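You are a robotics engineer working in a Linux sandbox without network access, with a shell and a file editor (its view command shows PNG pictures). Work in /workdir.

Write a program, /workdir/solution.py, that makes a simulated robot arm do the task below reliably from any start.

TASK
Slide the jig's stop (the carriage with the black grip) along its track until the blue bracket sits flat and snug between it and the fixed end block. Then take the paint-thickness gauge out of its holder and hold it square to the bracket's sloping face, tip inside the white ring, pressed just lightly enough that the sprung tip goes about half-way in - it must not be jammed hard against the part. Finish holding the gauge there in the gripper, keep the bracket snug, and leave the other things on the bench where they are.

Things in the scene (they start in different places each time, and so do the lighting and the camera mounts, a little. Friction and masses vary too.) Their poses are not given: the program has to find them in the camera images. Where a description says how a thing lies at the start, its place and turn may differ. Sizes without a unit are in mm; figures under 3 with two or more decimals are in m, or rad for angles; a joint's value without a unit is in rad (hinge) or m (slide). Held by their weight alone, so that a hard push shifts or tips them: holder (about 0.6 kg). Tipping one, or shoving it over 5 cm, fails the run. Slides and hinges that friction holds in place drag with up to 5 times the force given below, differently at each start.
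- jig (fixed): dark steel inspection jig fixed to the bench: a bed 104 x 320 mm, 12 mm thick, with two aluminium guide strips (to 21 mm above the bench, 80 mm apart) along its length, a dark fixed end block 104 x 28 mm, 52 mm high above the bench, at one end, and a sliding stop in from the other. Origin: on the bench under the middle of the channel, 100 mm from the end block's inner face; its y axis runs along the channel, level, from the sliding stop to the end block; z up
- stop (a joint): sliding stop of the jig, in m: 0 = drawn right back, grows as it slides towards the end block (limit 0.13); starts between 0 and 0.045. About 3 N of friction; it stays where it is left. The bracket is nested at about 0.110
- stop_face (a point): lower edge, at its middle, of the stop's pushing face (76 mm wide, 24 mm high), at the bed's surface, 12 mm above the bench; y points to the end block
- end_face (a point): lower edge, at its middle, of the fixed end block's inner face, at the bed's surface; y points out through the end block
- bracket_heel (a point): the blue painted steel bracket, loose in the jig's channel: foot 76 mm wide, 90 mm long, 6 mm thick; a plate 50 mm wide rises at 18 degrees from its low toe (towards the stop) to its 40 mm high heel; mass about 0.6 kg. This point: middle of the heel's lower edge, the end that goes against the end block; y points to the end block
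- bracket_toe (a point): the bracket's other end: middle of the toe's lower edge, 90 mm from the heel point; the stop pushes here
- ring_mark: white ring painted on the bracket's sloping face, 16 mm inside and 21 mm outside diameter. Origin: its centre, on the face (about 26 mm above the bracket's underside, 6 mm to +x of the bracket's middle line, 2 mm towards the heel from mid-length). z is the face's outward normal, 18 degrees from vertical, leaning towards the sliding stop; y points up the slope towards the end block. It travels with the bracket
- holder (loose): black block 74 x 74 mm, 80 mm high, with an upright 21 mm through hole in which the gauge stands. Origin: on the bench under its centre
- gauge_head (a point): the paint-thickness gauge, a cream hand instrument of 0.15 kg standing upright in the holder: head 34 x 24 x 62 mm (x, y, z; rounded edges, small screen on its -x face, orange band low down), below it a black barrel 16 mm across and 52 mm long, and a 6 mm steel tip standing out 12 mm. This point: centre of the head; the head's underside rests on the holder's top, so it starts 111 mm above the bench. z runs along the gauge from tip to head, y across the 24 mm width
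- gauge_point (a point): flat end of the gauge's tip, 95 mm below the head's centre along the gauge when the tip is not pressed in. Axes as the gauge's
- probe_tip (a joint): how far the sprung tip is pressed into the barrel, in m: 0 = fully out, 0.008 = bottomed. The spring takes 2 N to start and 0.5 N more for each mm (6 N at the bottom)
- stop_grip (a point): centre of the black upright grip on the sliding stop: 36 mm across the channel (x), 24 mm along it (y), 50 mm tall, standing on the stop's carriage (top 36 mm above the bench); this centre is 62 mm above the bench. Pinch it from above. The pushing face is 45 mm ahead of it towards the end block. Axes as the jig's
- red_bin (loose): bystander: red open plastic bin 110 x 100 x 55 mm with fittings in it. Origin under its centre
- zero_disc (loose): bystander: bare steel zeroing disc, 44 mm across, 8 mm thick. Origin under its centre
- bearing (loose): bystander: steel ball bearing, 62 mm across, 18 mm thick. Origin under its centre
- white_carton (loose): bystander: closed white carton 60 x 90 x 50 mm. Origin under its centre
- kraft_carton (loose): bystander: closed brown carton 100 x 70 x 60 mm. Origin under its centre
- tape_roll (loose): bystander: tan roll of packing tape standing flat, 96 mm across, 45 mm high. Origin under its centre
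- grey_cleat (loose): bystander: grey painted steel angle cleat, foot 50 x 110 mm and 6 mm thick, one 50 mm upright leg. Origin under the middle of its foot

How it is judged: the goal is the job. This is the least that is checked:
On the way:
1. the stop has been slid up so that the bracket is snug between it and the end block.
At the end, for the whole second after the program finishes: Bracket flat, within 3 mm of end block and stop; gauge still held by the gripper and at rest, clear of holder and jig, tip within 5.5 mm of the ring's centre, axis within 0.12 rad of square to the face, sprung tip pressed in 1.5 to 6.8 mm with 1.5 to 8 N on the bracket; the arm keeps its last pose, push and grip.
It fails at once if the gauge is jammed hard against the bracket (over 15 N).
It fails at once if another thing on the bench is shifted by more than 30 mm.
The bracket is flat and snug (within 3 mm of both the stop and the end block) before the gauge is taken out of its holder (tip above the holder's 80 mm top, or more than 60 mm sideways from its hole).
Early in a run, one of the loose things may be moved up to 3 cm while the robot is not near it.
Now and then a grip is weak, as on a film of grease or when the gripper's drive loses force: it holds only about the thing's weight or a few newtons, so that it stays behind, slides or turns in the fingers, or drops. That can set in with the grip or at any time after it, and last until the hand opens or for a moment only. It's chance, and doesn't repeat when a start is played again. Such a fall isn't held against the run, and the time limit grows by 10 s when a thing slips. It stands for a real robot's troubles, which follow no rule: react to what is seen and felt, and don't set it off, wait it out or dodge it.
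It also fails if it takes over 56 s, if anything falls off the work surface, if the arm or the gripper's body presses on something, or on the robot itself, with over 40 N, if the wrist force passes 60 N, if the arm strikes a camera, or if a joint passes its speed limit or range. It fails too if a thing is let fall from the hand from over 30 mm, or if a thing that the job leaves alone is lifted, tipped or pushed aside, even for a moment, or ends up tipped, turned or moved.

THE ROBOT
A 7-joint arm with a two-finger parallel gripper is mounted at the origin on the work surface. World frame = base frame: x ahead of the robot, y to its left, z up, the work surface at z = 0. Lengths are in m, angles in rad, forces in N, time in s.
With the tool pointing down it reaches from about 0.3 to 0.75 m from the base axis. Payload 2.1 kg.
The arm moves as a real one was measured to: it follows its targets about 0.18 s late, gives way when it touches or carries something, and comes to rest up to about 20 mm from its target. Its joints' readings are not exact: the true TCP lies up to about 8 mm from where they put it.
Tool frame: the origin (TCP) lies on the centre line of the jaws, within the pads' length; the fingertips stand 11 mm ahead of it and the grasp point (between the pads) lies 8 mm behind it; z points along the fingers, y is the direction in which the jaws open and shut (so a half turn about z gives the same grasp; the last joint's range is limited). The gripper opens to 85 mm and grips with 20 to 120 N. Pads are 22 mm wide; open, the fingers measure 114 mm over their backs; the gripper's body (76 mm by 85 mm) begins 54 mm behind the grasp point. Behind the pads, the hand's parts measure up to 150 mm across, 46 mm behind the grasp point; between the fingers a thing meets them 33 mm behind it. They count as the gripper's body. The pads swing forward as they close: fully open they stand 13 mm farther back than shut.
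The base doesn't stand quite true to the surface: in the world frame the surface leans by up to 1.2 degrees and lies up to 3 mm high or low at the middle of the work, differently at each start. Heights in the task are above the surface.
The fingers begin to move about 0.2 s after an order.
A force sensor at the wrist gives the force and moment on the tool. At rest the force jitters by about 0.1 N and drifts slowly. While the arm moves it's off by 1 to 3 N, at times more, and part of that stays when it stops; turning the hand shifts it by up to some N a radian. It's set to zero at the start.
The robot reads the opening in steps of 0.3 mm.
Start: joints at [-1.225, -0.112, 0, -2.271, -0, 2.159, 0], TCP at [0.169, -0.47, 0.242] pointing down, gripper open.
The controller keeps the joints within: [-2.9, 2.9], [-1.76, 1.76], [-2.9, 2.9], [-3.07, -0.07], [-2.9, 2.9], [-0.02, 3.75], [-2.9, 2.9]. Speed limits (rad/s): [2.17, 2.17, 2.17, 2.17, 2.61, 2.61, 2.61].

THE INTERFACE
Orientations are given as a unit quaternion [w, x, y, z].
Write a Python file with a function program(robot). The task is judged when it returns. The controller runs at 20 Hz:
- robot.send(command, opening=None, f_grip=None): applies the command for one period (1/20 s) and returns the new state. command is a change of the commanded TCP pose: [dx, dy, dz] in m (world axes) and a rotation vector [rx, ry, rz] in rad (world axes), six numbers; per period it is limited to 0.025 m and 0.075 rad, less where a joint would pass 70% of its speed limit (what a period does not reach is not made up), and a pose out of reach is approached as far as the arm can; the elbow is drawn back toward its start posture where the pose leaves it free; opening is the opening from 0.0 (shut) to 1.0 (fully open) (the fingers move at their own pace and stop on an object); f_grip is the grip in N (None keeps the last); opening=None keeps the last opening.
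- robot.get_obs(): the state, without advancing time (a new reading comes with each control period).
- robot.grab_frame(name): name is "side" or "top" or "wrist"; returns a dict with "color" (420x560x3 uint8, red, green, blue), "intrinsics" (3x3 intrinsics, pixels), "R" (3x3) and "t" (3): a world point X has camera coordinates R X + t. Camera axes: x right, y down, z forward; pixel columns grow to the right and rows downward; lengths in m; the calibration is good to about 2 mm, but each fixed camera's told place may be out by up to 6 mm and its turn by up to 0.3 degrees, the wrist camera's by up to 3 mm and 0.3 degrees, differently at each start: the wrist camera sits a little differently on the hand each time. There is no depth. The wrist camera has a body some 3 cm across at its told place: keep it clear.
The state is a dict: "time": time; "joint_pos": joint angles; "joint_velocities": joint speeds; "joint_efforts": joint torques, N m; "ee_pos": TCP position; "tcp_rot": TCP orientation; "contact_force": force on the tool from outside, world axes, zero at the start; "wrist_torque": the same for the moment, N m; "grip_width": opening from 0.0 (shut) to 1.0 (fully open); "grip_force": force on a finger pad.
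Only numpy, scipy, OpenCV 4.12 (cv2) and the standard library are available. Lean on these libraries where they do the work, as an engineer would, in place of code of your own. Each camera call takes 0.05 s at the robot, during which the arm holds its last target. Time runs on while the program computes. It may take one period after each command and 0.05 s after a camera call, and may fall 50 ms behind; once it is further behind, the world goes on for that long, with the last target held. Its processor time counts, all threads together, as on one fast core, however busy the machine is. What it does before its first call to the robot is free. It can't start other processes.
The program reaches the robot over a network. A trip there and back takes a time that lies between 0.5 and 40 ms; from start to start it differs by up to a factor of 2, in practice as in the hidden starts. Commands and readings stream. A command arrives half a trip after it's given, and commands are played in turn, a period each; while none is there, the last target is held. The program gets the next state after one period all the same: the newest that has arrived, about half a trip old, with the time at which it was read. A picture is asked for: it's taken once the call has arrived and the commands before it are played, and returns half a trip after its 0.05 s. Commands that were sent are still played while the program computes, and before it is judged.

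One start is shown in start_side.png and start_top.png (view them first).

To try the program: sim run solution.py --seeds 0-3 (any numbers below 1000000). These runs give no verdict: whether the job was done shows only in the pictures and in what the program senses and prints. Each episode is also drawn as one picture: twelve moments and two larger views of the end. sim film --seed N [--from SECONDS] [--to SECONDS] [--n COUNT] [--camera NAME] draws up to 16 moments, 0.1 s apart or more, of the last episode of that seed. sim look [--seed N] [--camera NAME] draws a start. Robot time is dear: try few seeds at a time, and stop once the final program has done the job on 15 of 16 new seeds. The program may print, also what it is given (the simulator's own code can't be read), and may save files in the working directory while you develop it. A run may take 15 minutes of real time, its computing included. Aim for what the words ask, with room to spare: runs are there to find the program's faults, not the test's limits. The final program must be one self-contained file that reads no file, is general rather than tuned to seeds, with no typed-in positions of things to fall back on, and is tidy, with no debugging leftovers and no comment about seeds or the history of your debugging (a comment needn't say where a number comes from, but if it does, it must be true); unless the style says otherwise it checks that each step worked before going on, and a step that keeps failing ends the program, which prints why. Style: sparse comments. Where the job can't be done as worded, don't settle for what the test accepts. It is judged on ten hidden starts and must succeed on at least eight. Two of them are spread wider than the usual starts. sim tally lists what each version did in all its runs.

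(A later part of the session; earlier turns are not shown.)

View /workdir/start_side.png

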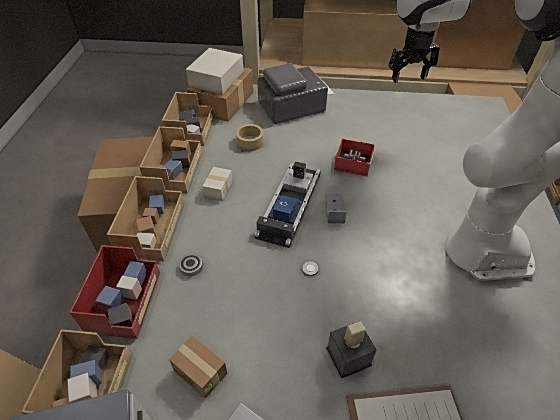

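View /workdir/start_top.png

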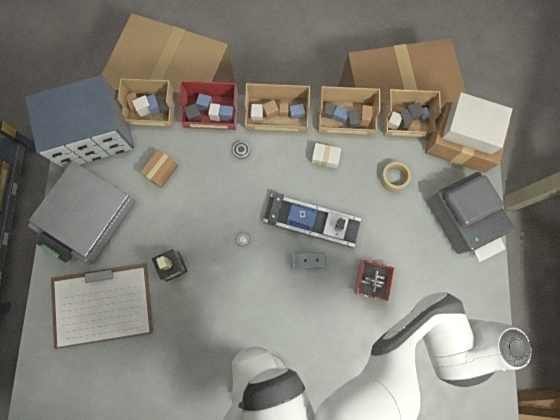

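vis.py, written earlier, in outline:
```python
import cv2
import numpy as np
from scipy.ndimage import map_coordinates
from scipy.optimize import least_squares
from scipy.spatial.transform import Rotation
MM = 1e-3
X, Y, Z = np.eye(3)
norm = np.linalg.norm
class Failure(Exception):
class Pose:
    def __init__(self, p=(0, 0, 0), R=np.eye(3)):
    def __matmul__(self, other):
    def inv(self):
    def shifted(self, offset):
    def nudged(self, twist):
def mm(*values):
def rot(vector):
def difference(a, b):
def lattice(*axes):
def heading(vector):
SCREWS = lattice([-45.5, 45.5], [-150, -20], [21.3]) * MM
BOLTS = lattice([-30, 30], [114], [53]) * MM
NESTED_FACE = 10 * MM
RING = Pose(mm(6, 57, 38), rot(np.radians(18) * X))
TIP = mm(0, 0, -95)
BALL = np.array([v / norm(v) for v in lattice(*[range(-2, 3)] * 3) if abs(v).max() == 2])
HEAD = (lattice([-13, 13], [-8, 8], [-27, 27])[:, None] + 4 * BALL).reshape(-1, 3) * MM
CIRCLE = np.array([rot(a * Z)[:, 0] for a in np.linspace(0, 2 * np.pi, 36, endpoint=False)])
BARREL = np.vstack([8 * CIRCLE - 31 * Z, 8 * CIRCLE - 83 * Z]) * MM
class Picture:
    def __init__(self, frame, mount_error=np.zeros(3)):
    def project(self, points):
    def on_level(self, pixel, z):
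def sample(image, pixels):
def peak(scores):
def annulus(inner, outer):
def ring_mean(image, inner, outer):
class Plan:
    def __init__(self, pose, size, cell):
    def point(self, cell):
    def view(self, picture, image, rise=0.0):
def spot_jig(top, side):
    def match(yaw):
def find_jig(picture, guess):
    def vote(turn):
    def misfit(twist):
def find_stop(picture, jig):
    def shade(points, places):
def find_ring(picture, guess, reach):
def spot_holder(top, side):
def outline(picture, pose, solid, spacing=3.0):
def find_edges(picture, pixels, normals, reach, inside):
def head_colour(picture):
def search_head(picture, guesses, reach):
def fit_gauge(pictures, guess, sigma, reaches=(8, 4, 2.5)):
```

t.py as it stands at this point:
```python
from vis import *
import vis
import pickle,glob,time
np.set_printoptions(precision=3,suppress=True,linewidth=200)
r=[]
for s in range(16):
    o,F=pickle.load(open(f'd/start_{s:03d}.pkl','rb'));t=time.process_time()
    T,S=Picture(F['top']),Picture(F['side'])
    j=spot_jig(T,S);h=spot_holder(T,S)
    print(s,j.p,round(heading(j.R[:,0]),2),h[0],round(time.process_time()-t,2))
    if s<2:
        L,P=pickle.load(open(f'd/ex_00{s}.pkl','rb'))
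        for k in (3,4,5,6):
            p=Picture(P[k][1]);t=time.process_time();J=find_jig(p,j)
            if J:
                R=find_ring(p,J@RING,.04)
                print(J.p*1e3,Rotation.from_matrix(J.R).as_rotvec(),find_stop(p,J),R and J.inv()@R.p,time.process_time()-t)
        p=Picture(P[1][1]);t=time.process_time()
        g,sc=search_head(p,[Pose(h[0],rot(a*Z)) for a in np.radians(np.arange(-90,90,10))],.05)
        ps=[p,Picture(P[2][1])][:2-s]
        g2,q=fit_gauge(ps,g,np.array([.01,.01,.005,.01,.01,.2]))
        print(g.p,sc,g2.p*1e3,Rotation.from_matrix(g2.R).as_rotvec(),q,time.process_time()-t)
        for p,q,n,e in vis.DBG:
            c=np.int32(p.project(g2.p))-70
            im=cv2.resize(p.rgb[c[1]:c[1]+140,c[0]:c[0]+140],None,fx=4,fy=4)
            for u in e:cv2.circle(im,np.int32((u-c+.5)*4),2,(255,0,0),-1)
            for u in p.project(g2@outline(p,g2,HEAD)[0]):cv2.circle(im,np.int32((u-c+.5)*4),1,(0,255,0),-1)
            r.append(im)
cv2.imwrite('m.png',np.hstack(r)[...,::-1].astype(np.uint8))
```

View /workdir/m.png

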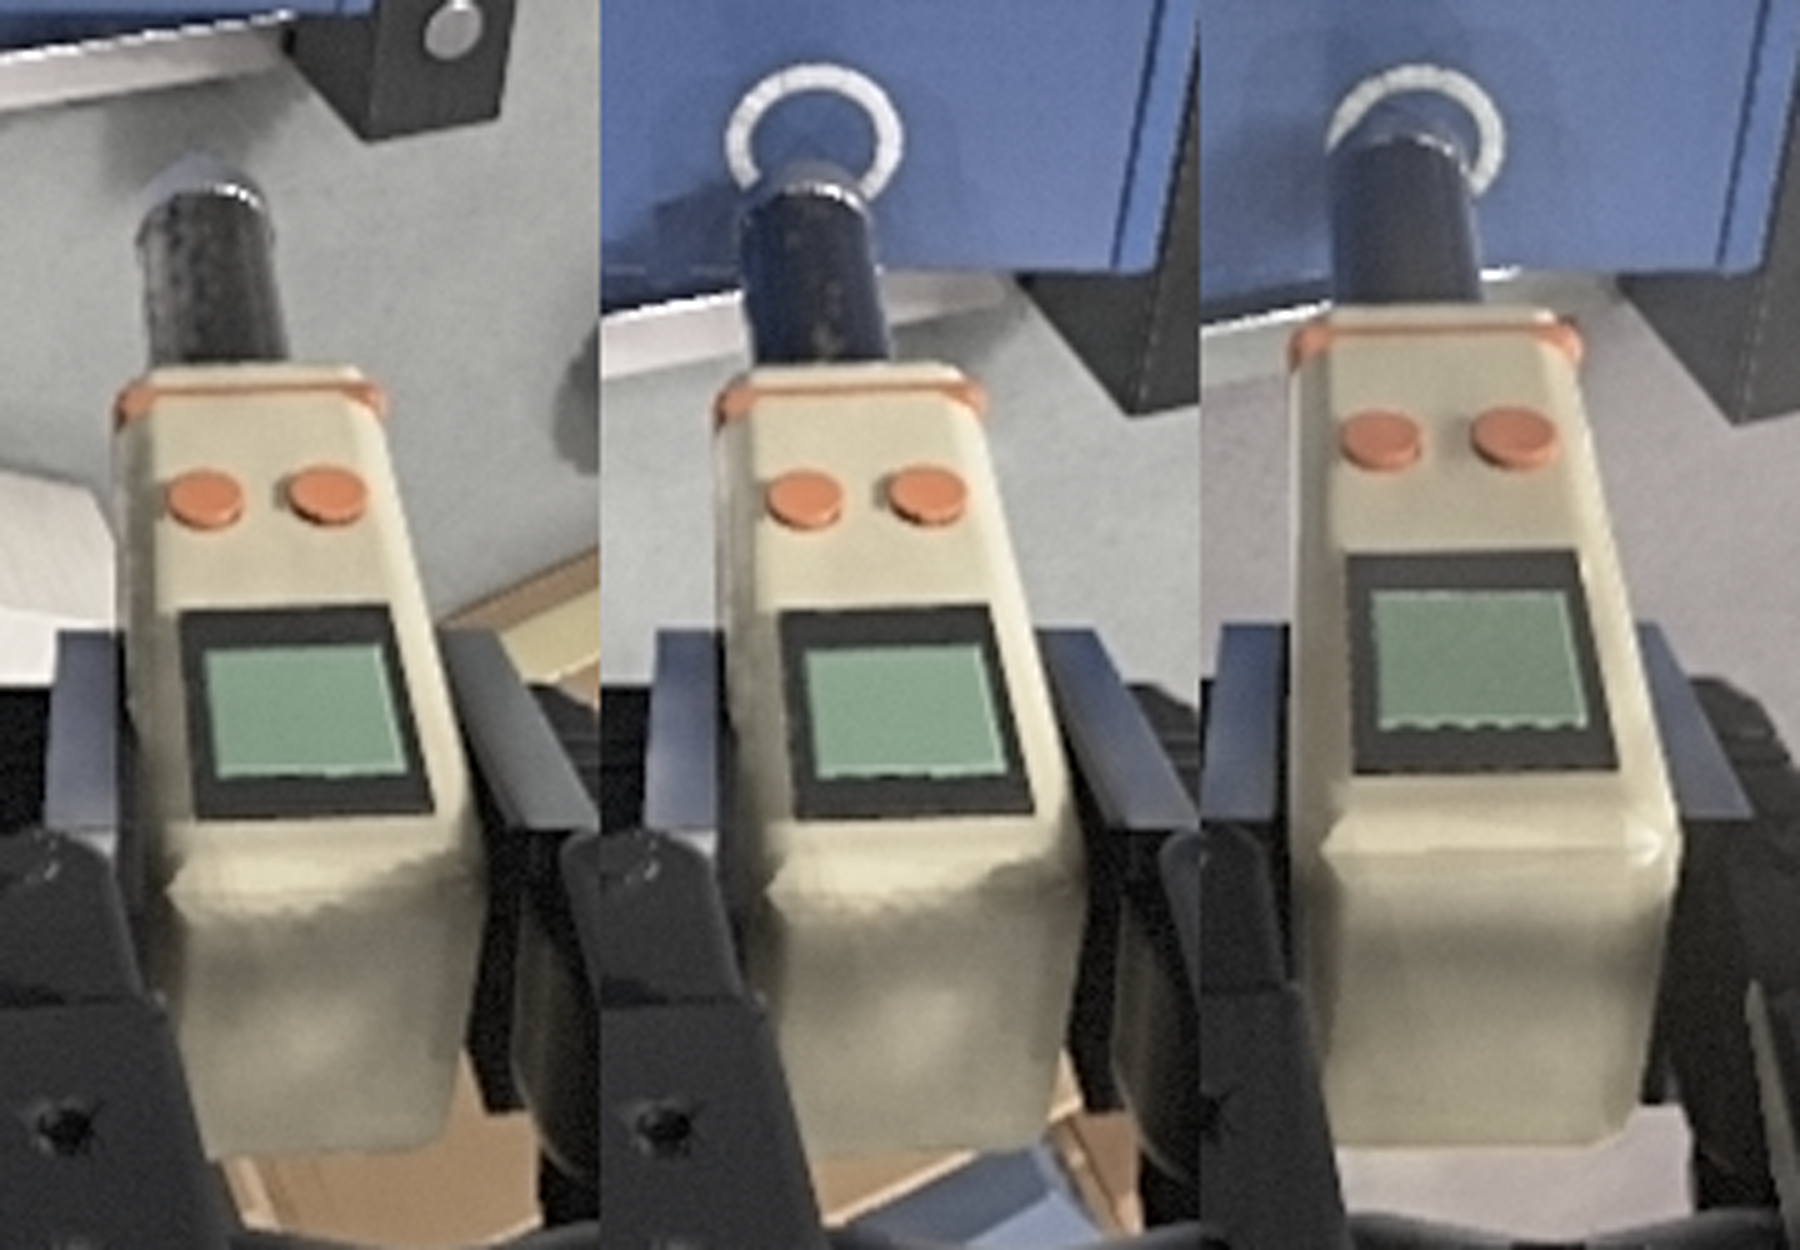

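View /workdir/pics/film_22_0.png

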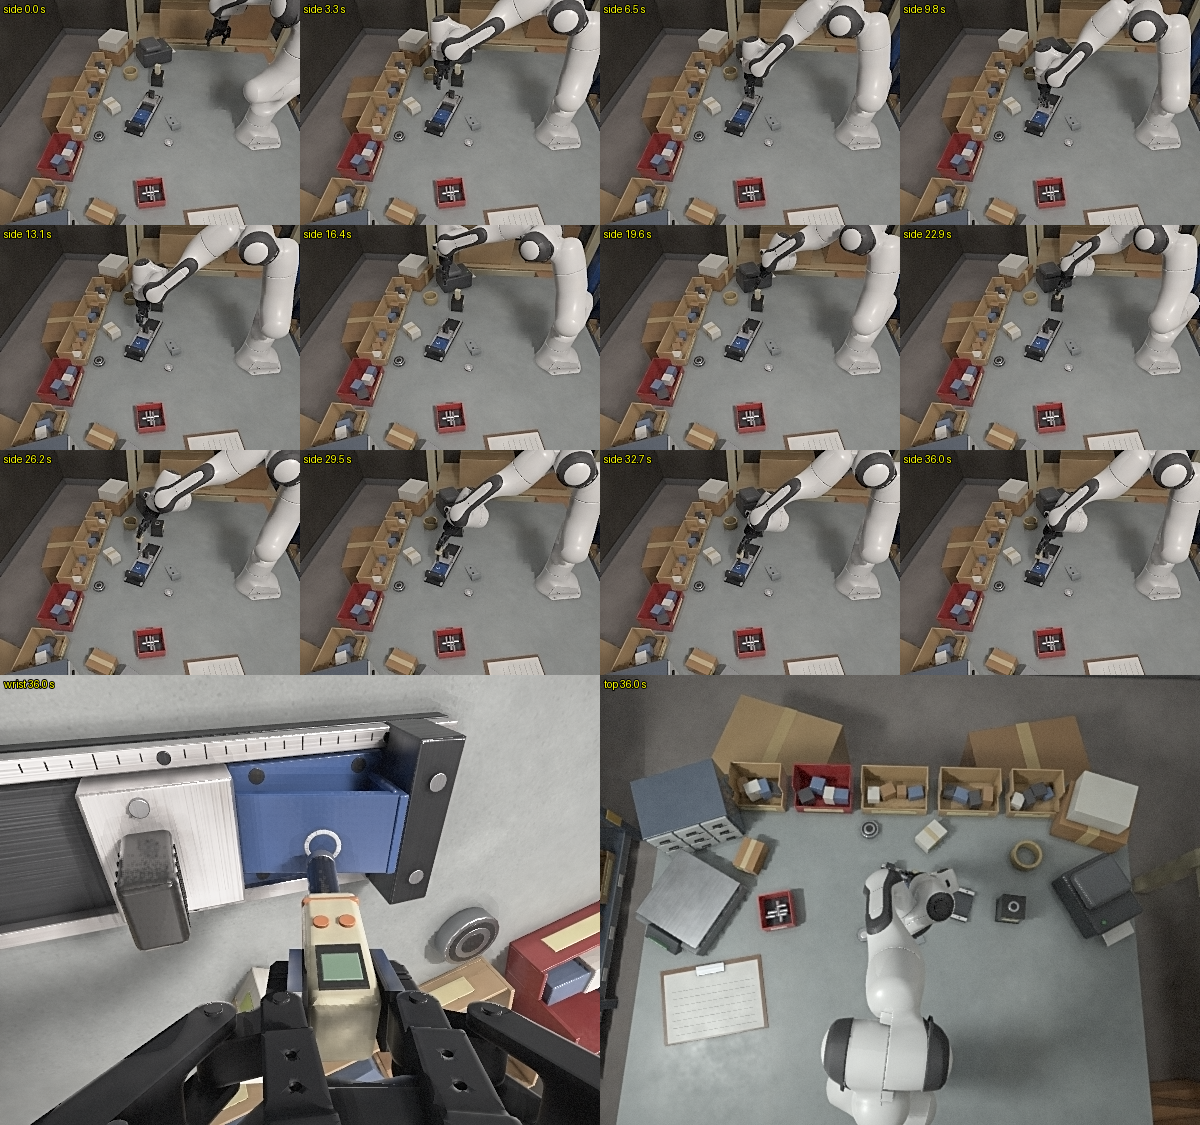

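```bash
cd /workdir; cp d/run_000.pkl d/old_000.pkl; cp d/run_001.pkl d/old_001.pkl; cat > kin.py <<'E'
from vis import *
LINKS=[(0,.333,0),(0,0,-1),(0,.316,1),(.0825,0,1),(-.0825,.384,-1),(0,0,1),(.088,0,1)]
def frames(q):
    T=Pose();F=[]
    for (a,d,al),t in zip(LINKS,q):
        T=T@Pose(a*X,rot(al*np.pi/2*X))@Pose(d*Z,rot(t*Z));F.append(T)
    return F
def jac(q,p):
    return np.array([np.r_[np.cross(f.R[:,2],p-f.p),f.R[:,2]] for f in frames(q)]).T
def opose(o):return Pose(o['ee_pos'],Rotation.from_quat(o['tcp_rot'],scalar_first=True).as_matrix())
def plot(series,fn,w=1600,h=220):
    R=[]
    for ss in series:
        im=np.full((h,w,3),255,np.uint8);m=max(abs(np.array(s)).max() for s in ss)
        cv2.line(im,(0,h//2),(w,h//2),(200,200,200));cv2.putText(im,'%.3g'%m,(3,14),0,.5,(0,0,0));cv2.line(im,(0,0),(w,0),(0,0,0))
        for s,c in zip(ss,[(255,0,0),(0,0,255),(0,160,0)]):
            cv2.polylines(im,[np.int32(np.c_[np.linspace(0,w,len(s)),h/2-np.array(s)/m*h/2])],False,c)
        R.append(im)
    cv2.imwrite(fn,np.vstack(R))
E
cat > t.py <<'E'
from kin import *
import pickle
np.set_printoptions(precision=4,suppress=True,linewidth=200)
L,P=pickle.load(open('d/old_000.pkl','rb'))
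for l in L[::150]:
    T=frames(l[2]['joint_pos'])[-1].inv()@opose(l[2]);print(T.p,difference(T,Pose())[3:],l[2]['joint_pos'])
Kq=np.diag([40,30,50,25,35,25,10.]);Kd=np.diag([4,6,5,5,3,2,1.]);Kx=np.diag([400]*3+[15]*3);Kxd=np.diag([37]*3+[2]*3)
C=opose(P[0][2]);T=[];V=[]
for d,_,o in L:
    e=difference(C,opose(o))+.2*d;C=Pose(C.p+d[:3],rot(d[3:])@C.R)
    J=jac(o['joint_pos'],o['ee_pos']);v=o['joint_velocities']
    T.append((Kq+J.T@Kx@J)@np.linalg.pinv(J)@e-(Kd+J.T@Kxd@J)@v);V.append(v)
T=np.array(T);V=np.array(V)
plot([[T[:,i],np.tanh(V[:,i]/.03)] for i in range(7)],'m.png')
E
python3 t.py
```

View /workdir/m.png

```text
[ 0.     -0.      0.2694] [ 0. -0. -0.] [-1.225  -0.1114  0.     -2.2731 -0.      2.1593  0.    ]
[ 0.     -0.      0.2694] [0. 0. 0.] [-0.4194  0.3748  0.0393 -2.1391 -0.0367  2.5164 -0.0767]
[ 0.     -0.      0.2694] [0. 0. 0.] [-0.5014  0.3857 -0.0845 -1.7028  0.0266  2.093  -0.5326]
[ 0.     -0.      0.2694] [0. 0. 0.] [-0.8235  0.2087  0.1332 -2.1659  0.3842  2.6649 -0.6796]
[-0.     -0.      0.2694] [ 0. -0.  0.] [-0.2576  0.1236  0.1402 -2.3961  0.8502  2.8614 -0.5679]
```

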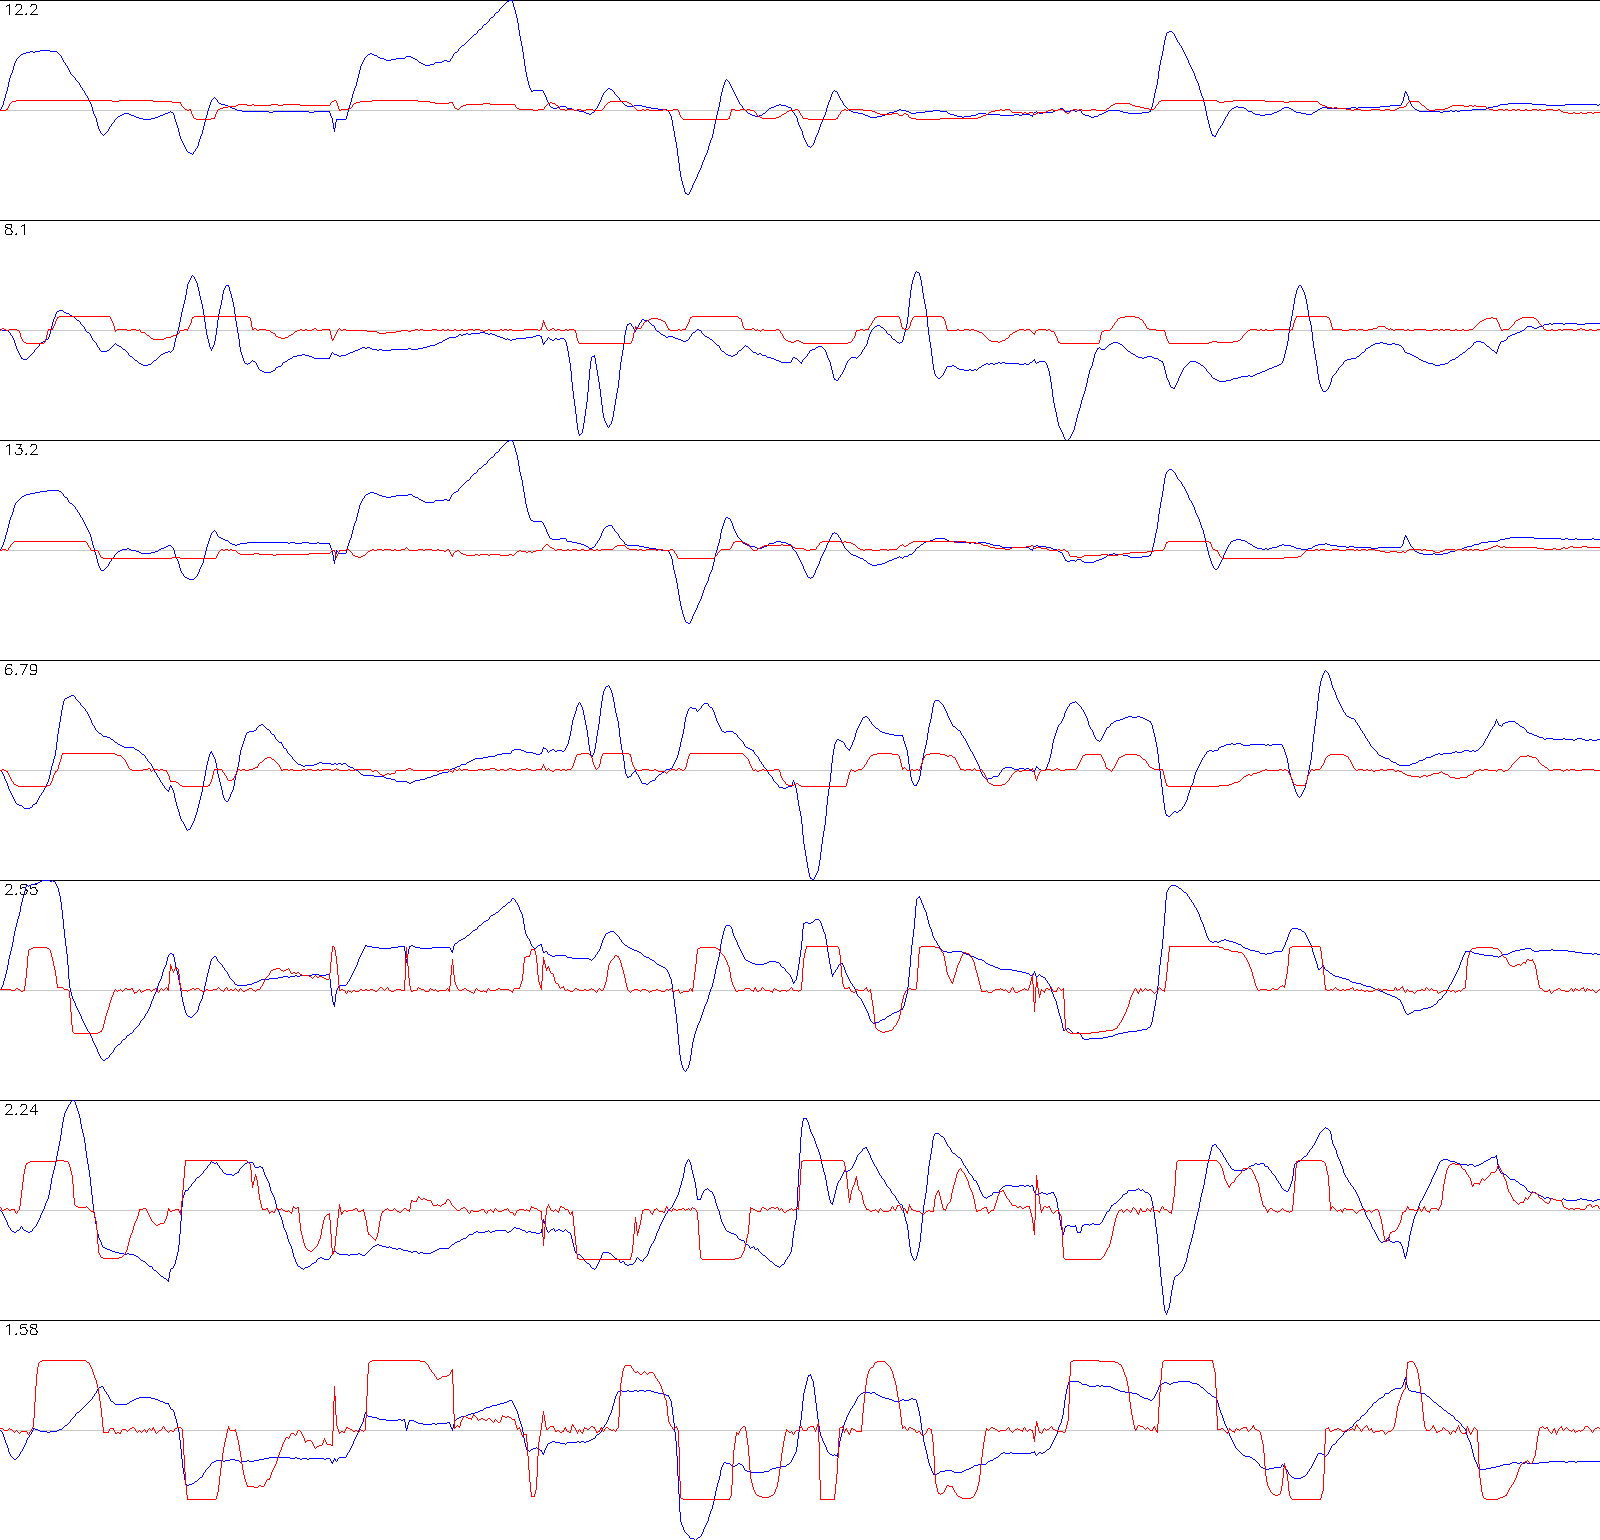

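```bash
cd /workdir; cat >> kin.py <<'E'
MS=[4.97,.647,3.23,3.59,1.226,1.667,.736,1.2]
CS=np.array([[.004,.002,-.048],[-.003,-.029,.003],[.0275,.039,-.0665],[-.053,.104,.027],[-.012,.041,-.038],[.06,-.014,-.0105],[.0105,-.004,.062],[0,0,.16]])
IS=[.009,.02,.028,.025,.024,.004,.008,.004]
def mass(q):
    F=frames(q);M=np.zeros((7,7));A=np.array([f.R[:,2] for f in F]);O=np.array([f.p for f in F])
    for k in range(8):
        i=min(k,6);c=F[i]@CS[k];m=(np.arange(7)<=i)[:,None]
        Jv=np.cross(A,c-O)*m;Jw=A*m;M+=MS[k]*Jv@Jv.T+IS[k]*Jw@Jw.T
    return M
def fk(q):return frames(q)[-1]@Pose(.2694*Z)
def ik(T,q):
    for _ in range(3):
        f=fk(q);q=q+np.linalg.pinv(jac(q,f.p))@difference(T,f)
    return q
E
cat > ident.py <<'E'
from kin import *
import pickle,sys
np.set_printoptions(precision=3,suppress=True,linewidth=200)
def load(fn,t0,t1):
    L,P=pickle.load(open(fn,'rb'));R=[]
    if 'ex_' not in fn:C=opose(P[0][2])
    for l in L:
        o=l[2]
        C=Pose(l[0],l[1]) if 'ex_' in fn else Pose(C.p+l[0][:3],rot(l[0][3:])@C.R)
        if t0<o['time']<t1:
            q=o['joint_pos'];R.append((o['time'],q,ik(C,q),jac(q,o['ee_pos']),mass(q),-1.5*(o['grip_force']>5)))
    return R
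D=[load(*a) for a in eval(sys.argv[1])]
Kq=np.array([40,30,50,25,35,25,10.]);Kd=np.array([4,6,5,5,3,2,1.])
def sim(Pm,R):
    n=len(Pm);F=np.abs(Pm[:,:7]);b=Pm[:,7:14];g=np.exp(Pm[:,14:21]);dl=Pm[:,21]*.05;fz=Pm[:,22]
    q=np.tile(R[0][1],(n,1));v=np.zeros((n,7));out=[];I=np.eye(7);fr=np.zeros((n,7));ts=np.array([r[0] for r in R])-.05
    for k in range(1,len(R)):
        t,qm,qc,J,M,w=R[k];a=J[:3].T@J[:3];c=J[3:].T@J[3:];G=g[:,:,None,None]
        K=G[:,0]*np.diag(Kq)+G[:,1]*400*a+G[:,2]*15*c;B=G[:,3]*np.diag(Kd)+G[:,4]*37*a+G[:,5]*2*c;Mm=M+G[:,6]*.1*I
        m=max(1,round((t-R[k-1][0])/.0125));h=(t-R[k-1][0])/m;A=np.linalg.inv(Mm+h*B)
        for j in range(m):
            tt=R[k-1][0]+h*(j+1);u=R[max(k-3,0)][2]
            for i in range(max(k-2,1),k+1):u=u+np.clip((tt-ts[i]-dl)/h,0,1)[:,None]*(R[i][2]-R[i-1][2])
            v=(A@((Mm@v[...,None])+h*(K@(u-q)[...,None]+(b+fr+(fz[:,None]+w)*J[2])[...,None])))[...,0]
            for _ in range(3):
                for i in range(7):
                    f=np.clip(fr[:,i]-v[:,i]/A[:,i,i]/h,-F[:,i],F[:,i]);v=v+A[:,:,i]*(h*(f-fr[:,i]))[:,None];fr[:,i]=f
            q=q+h*v
        out.append((q-qm)@J.T*[1e3,1e3,1e3,200,200,200])
    return np.stack(out,1)
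x0=np.r_[np.ones(6),.4,np.zeros(14),.8,0];x=x0.copy()
for it in range(10):
    Pm=x+np.vstack([np.zeros(23),.02*np.eye(23)])
    E=np.concatenate([sim(Pm,R) for R in D],1);r=np.c_[E.reshape(24,-1),2*(Pm-x0)]
    Jr=(r[1:]-r[0]).T/.02;x=x-np.linalg.solve(Jr.T@Jr+20*np.eye(23),Jr.T@r[0])
print(E[0].std(0),'\nF',x[:7],'\nb',x[7:14],'\ng',np.exp(x[14:21]),x[21]*.05,x[22])
E
export OMP_NUM_THREADS=1
python3 ident.py "[('d/old_000.pkl',0,7),('d/old_000.pkl',14.3,32.3),('d/ex_000.pkl',0,18)]" & python3 ident.py "[('d/old_001.pkl',0,7.4),('d/old_001.pkl',12.4,26.5)]"; wait
```

```text
[1.105 1.174 1.014 0.519 0.394 0.496] 
F [1.316 1.316 0.944 1.408 1.563 1.192 0.772] 
b [ 0.489  1.563  0.023 -1.14  -0.053  0.139 -0.012] 
g [1.661 1.016 1.388 1.461 0.96  1.371 0.524] 0.14661152546917383 0.17321469544555337
[0.988 0.897 0.921 0.376 0.455 0.433] 
F [0.722 1.132 0.989 1.323 1.47  1.007 0.681] 
b [ 0.36   0.225 -0.596 -0.015  0.162  0.459 -0.018] 
g [1.612 0.863 1.036 1.625 0.829 1.028 0.723] 0.13002843498937108 -2.105205721302231
```

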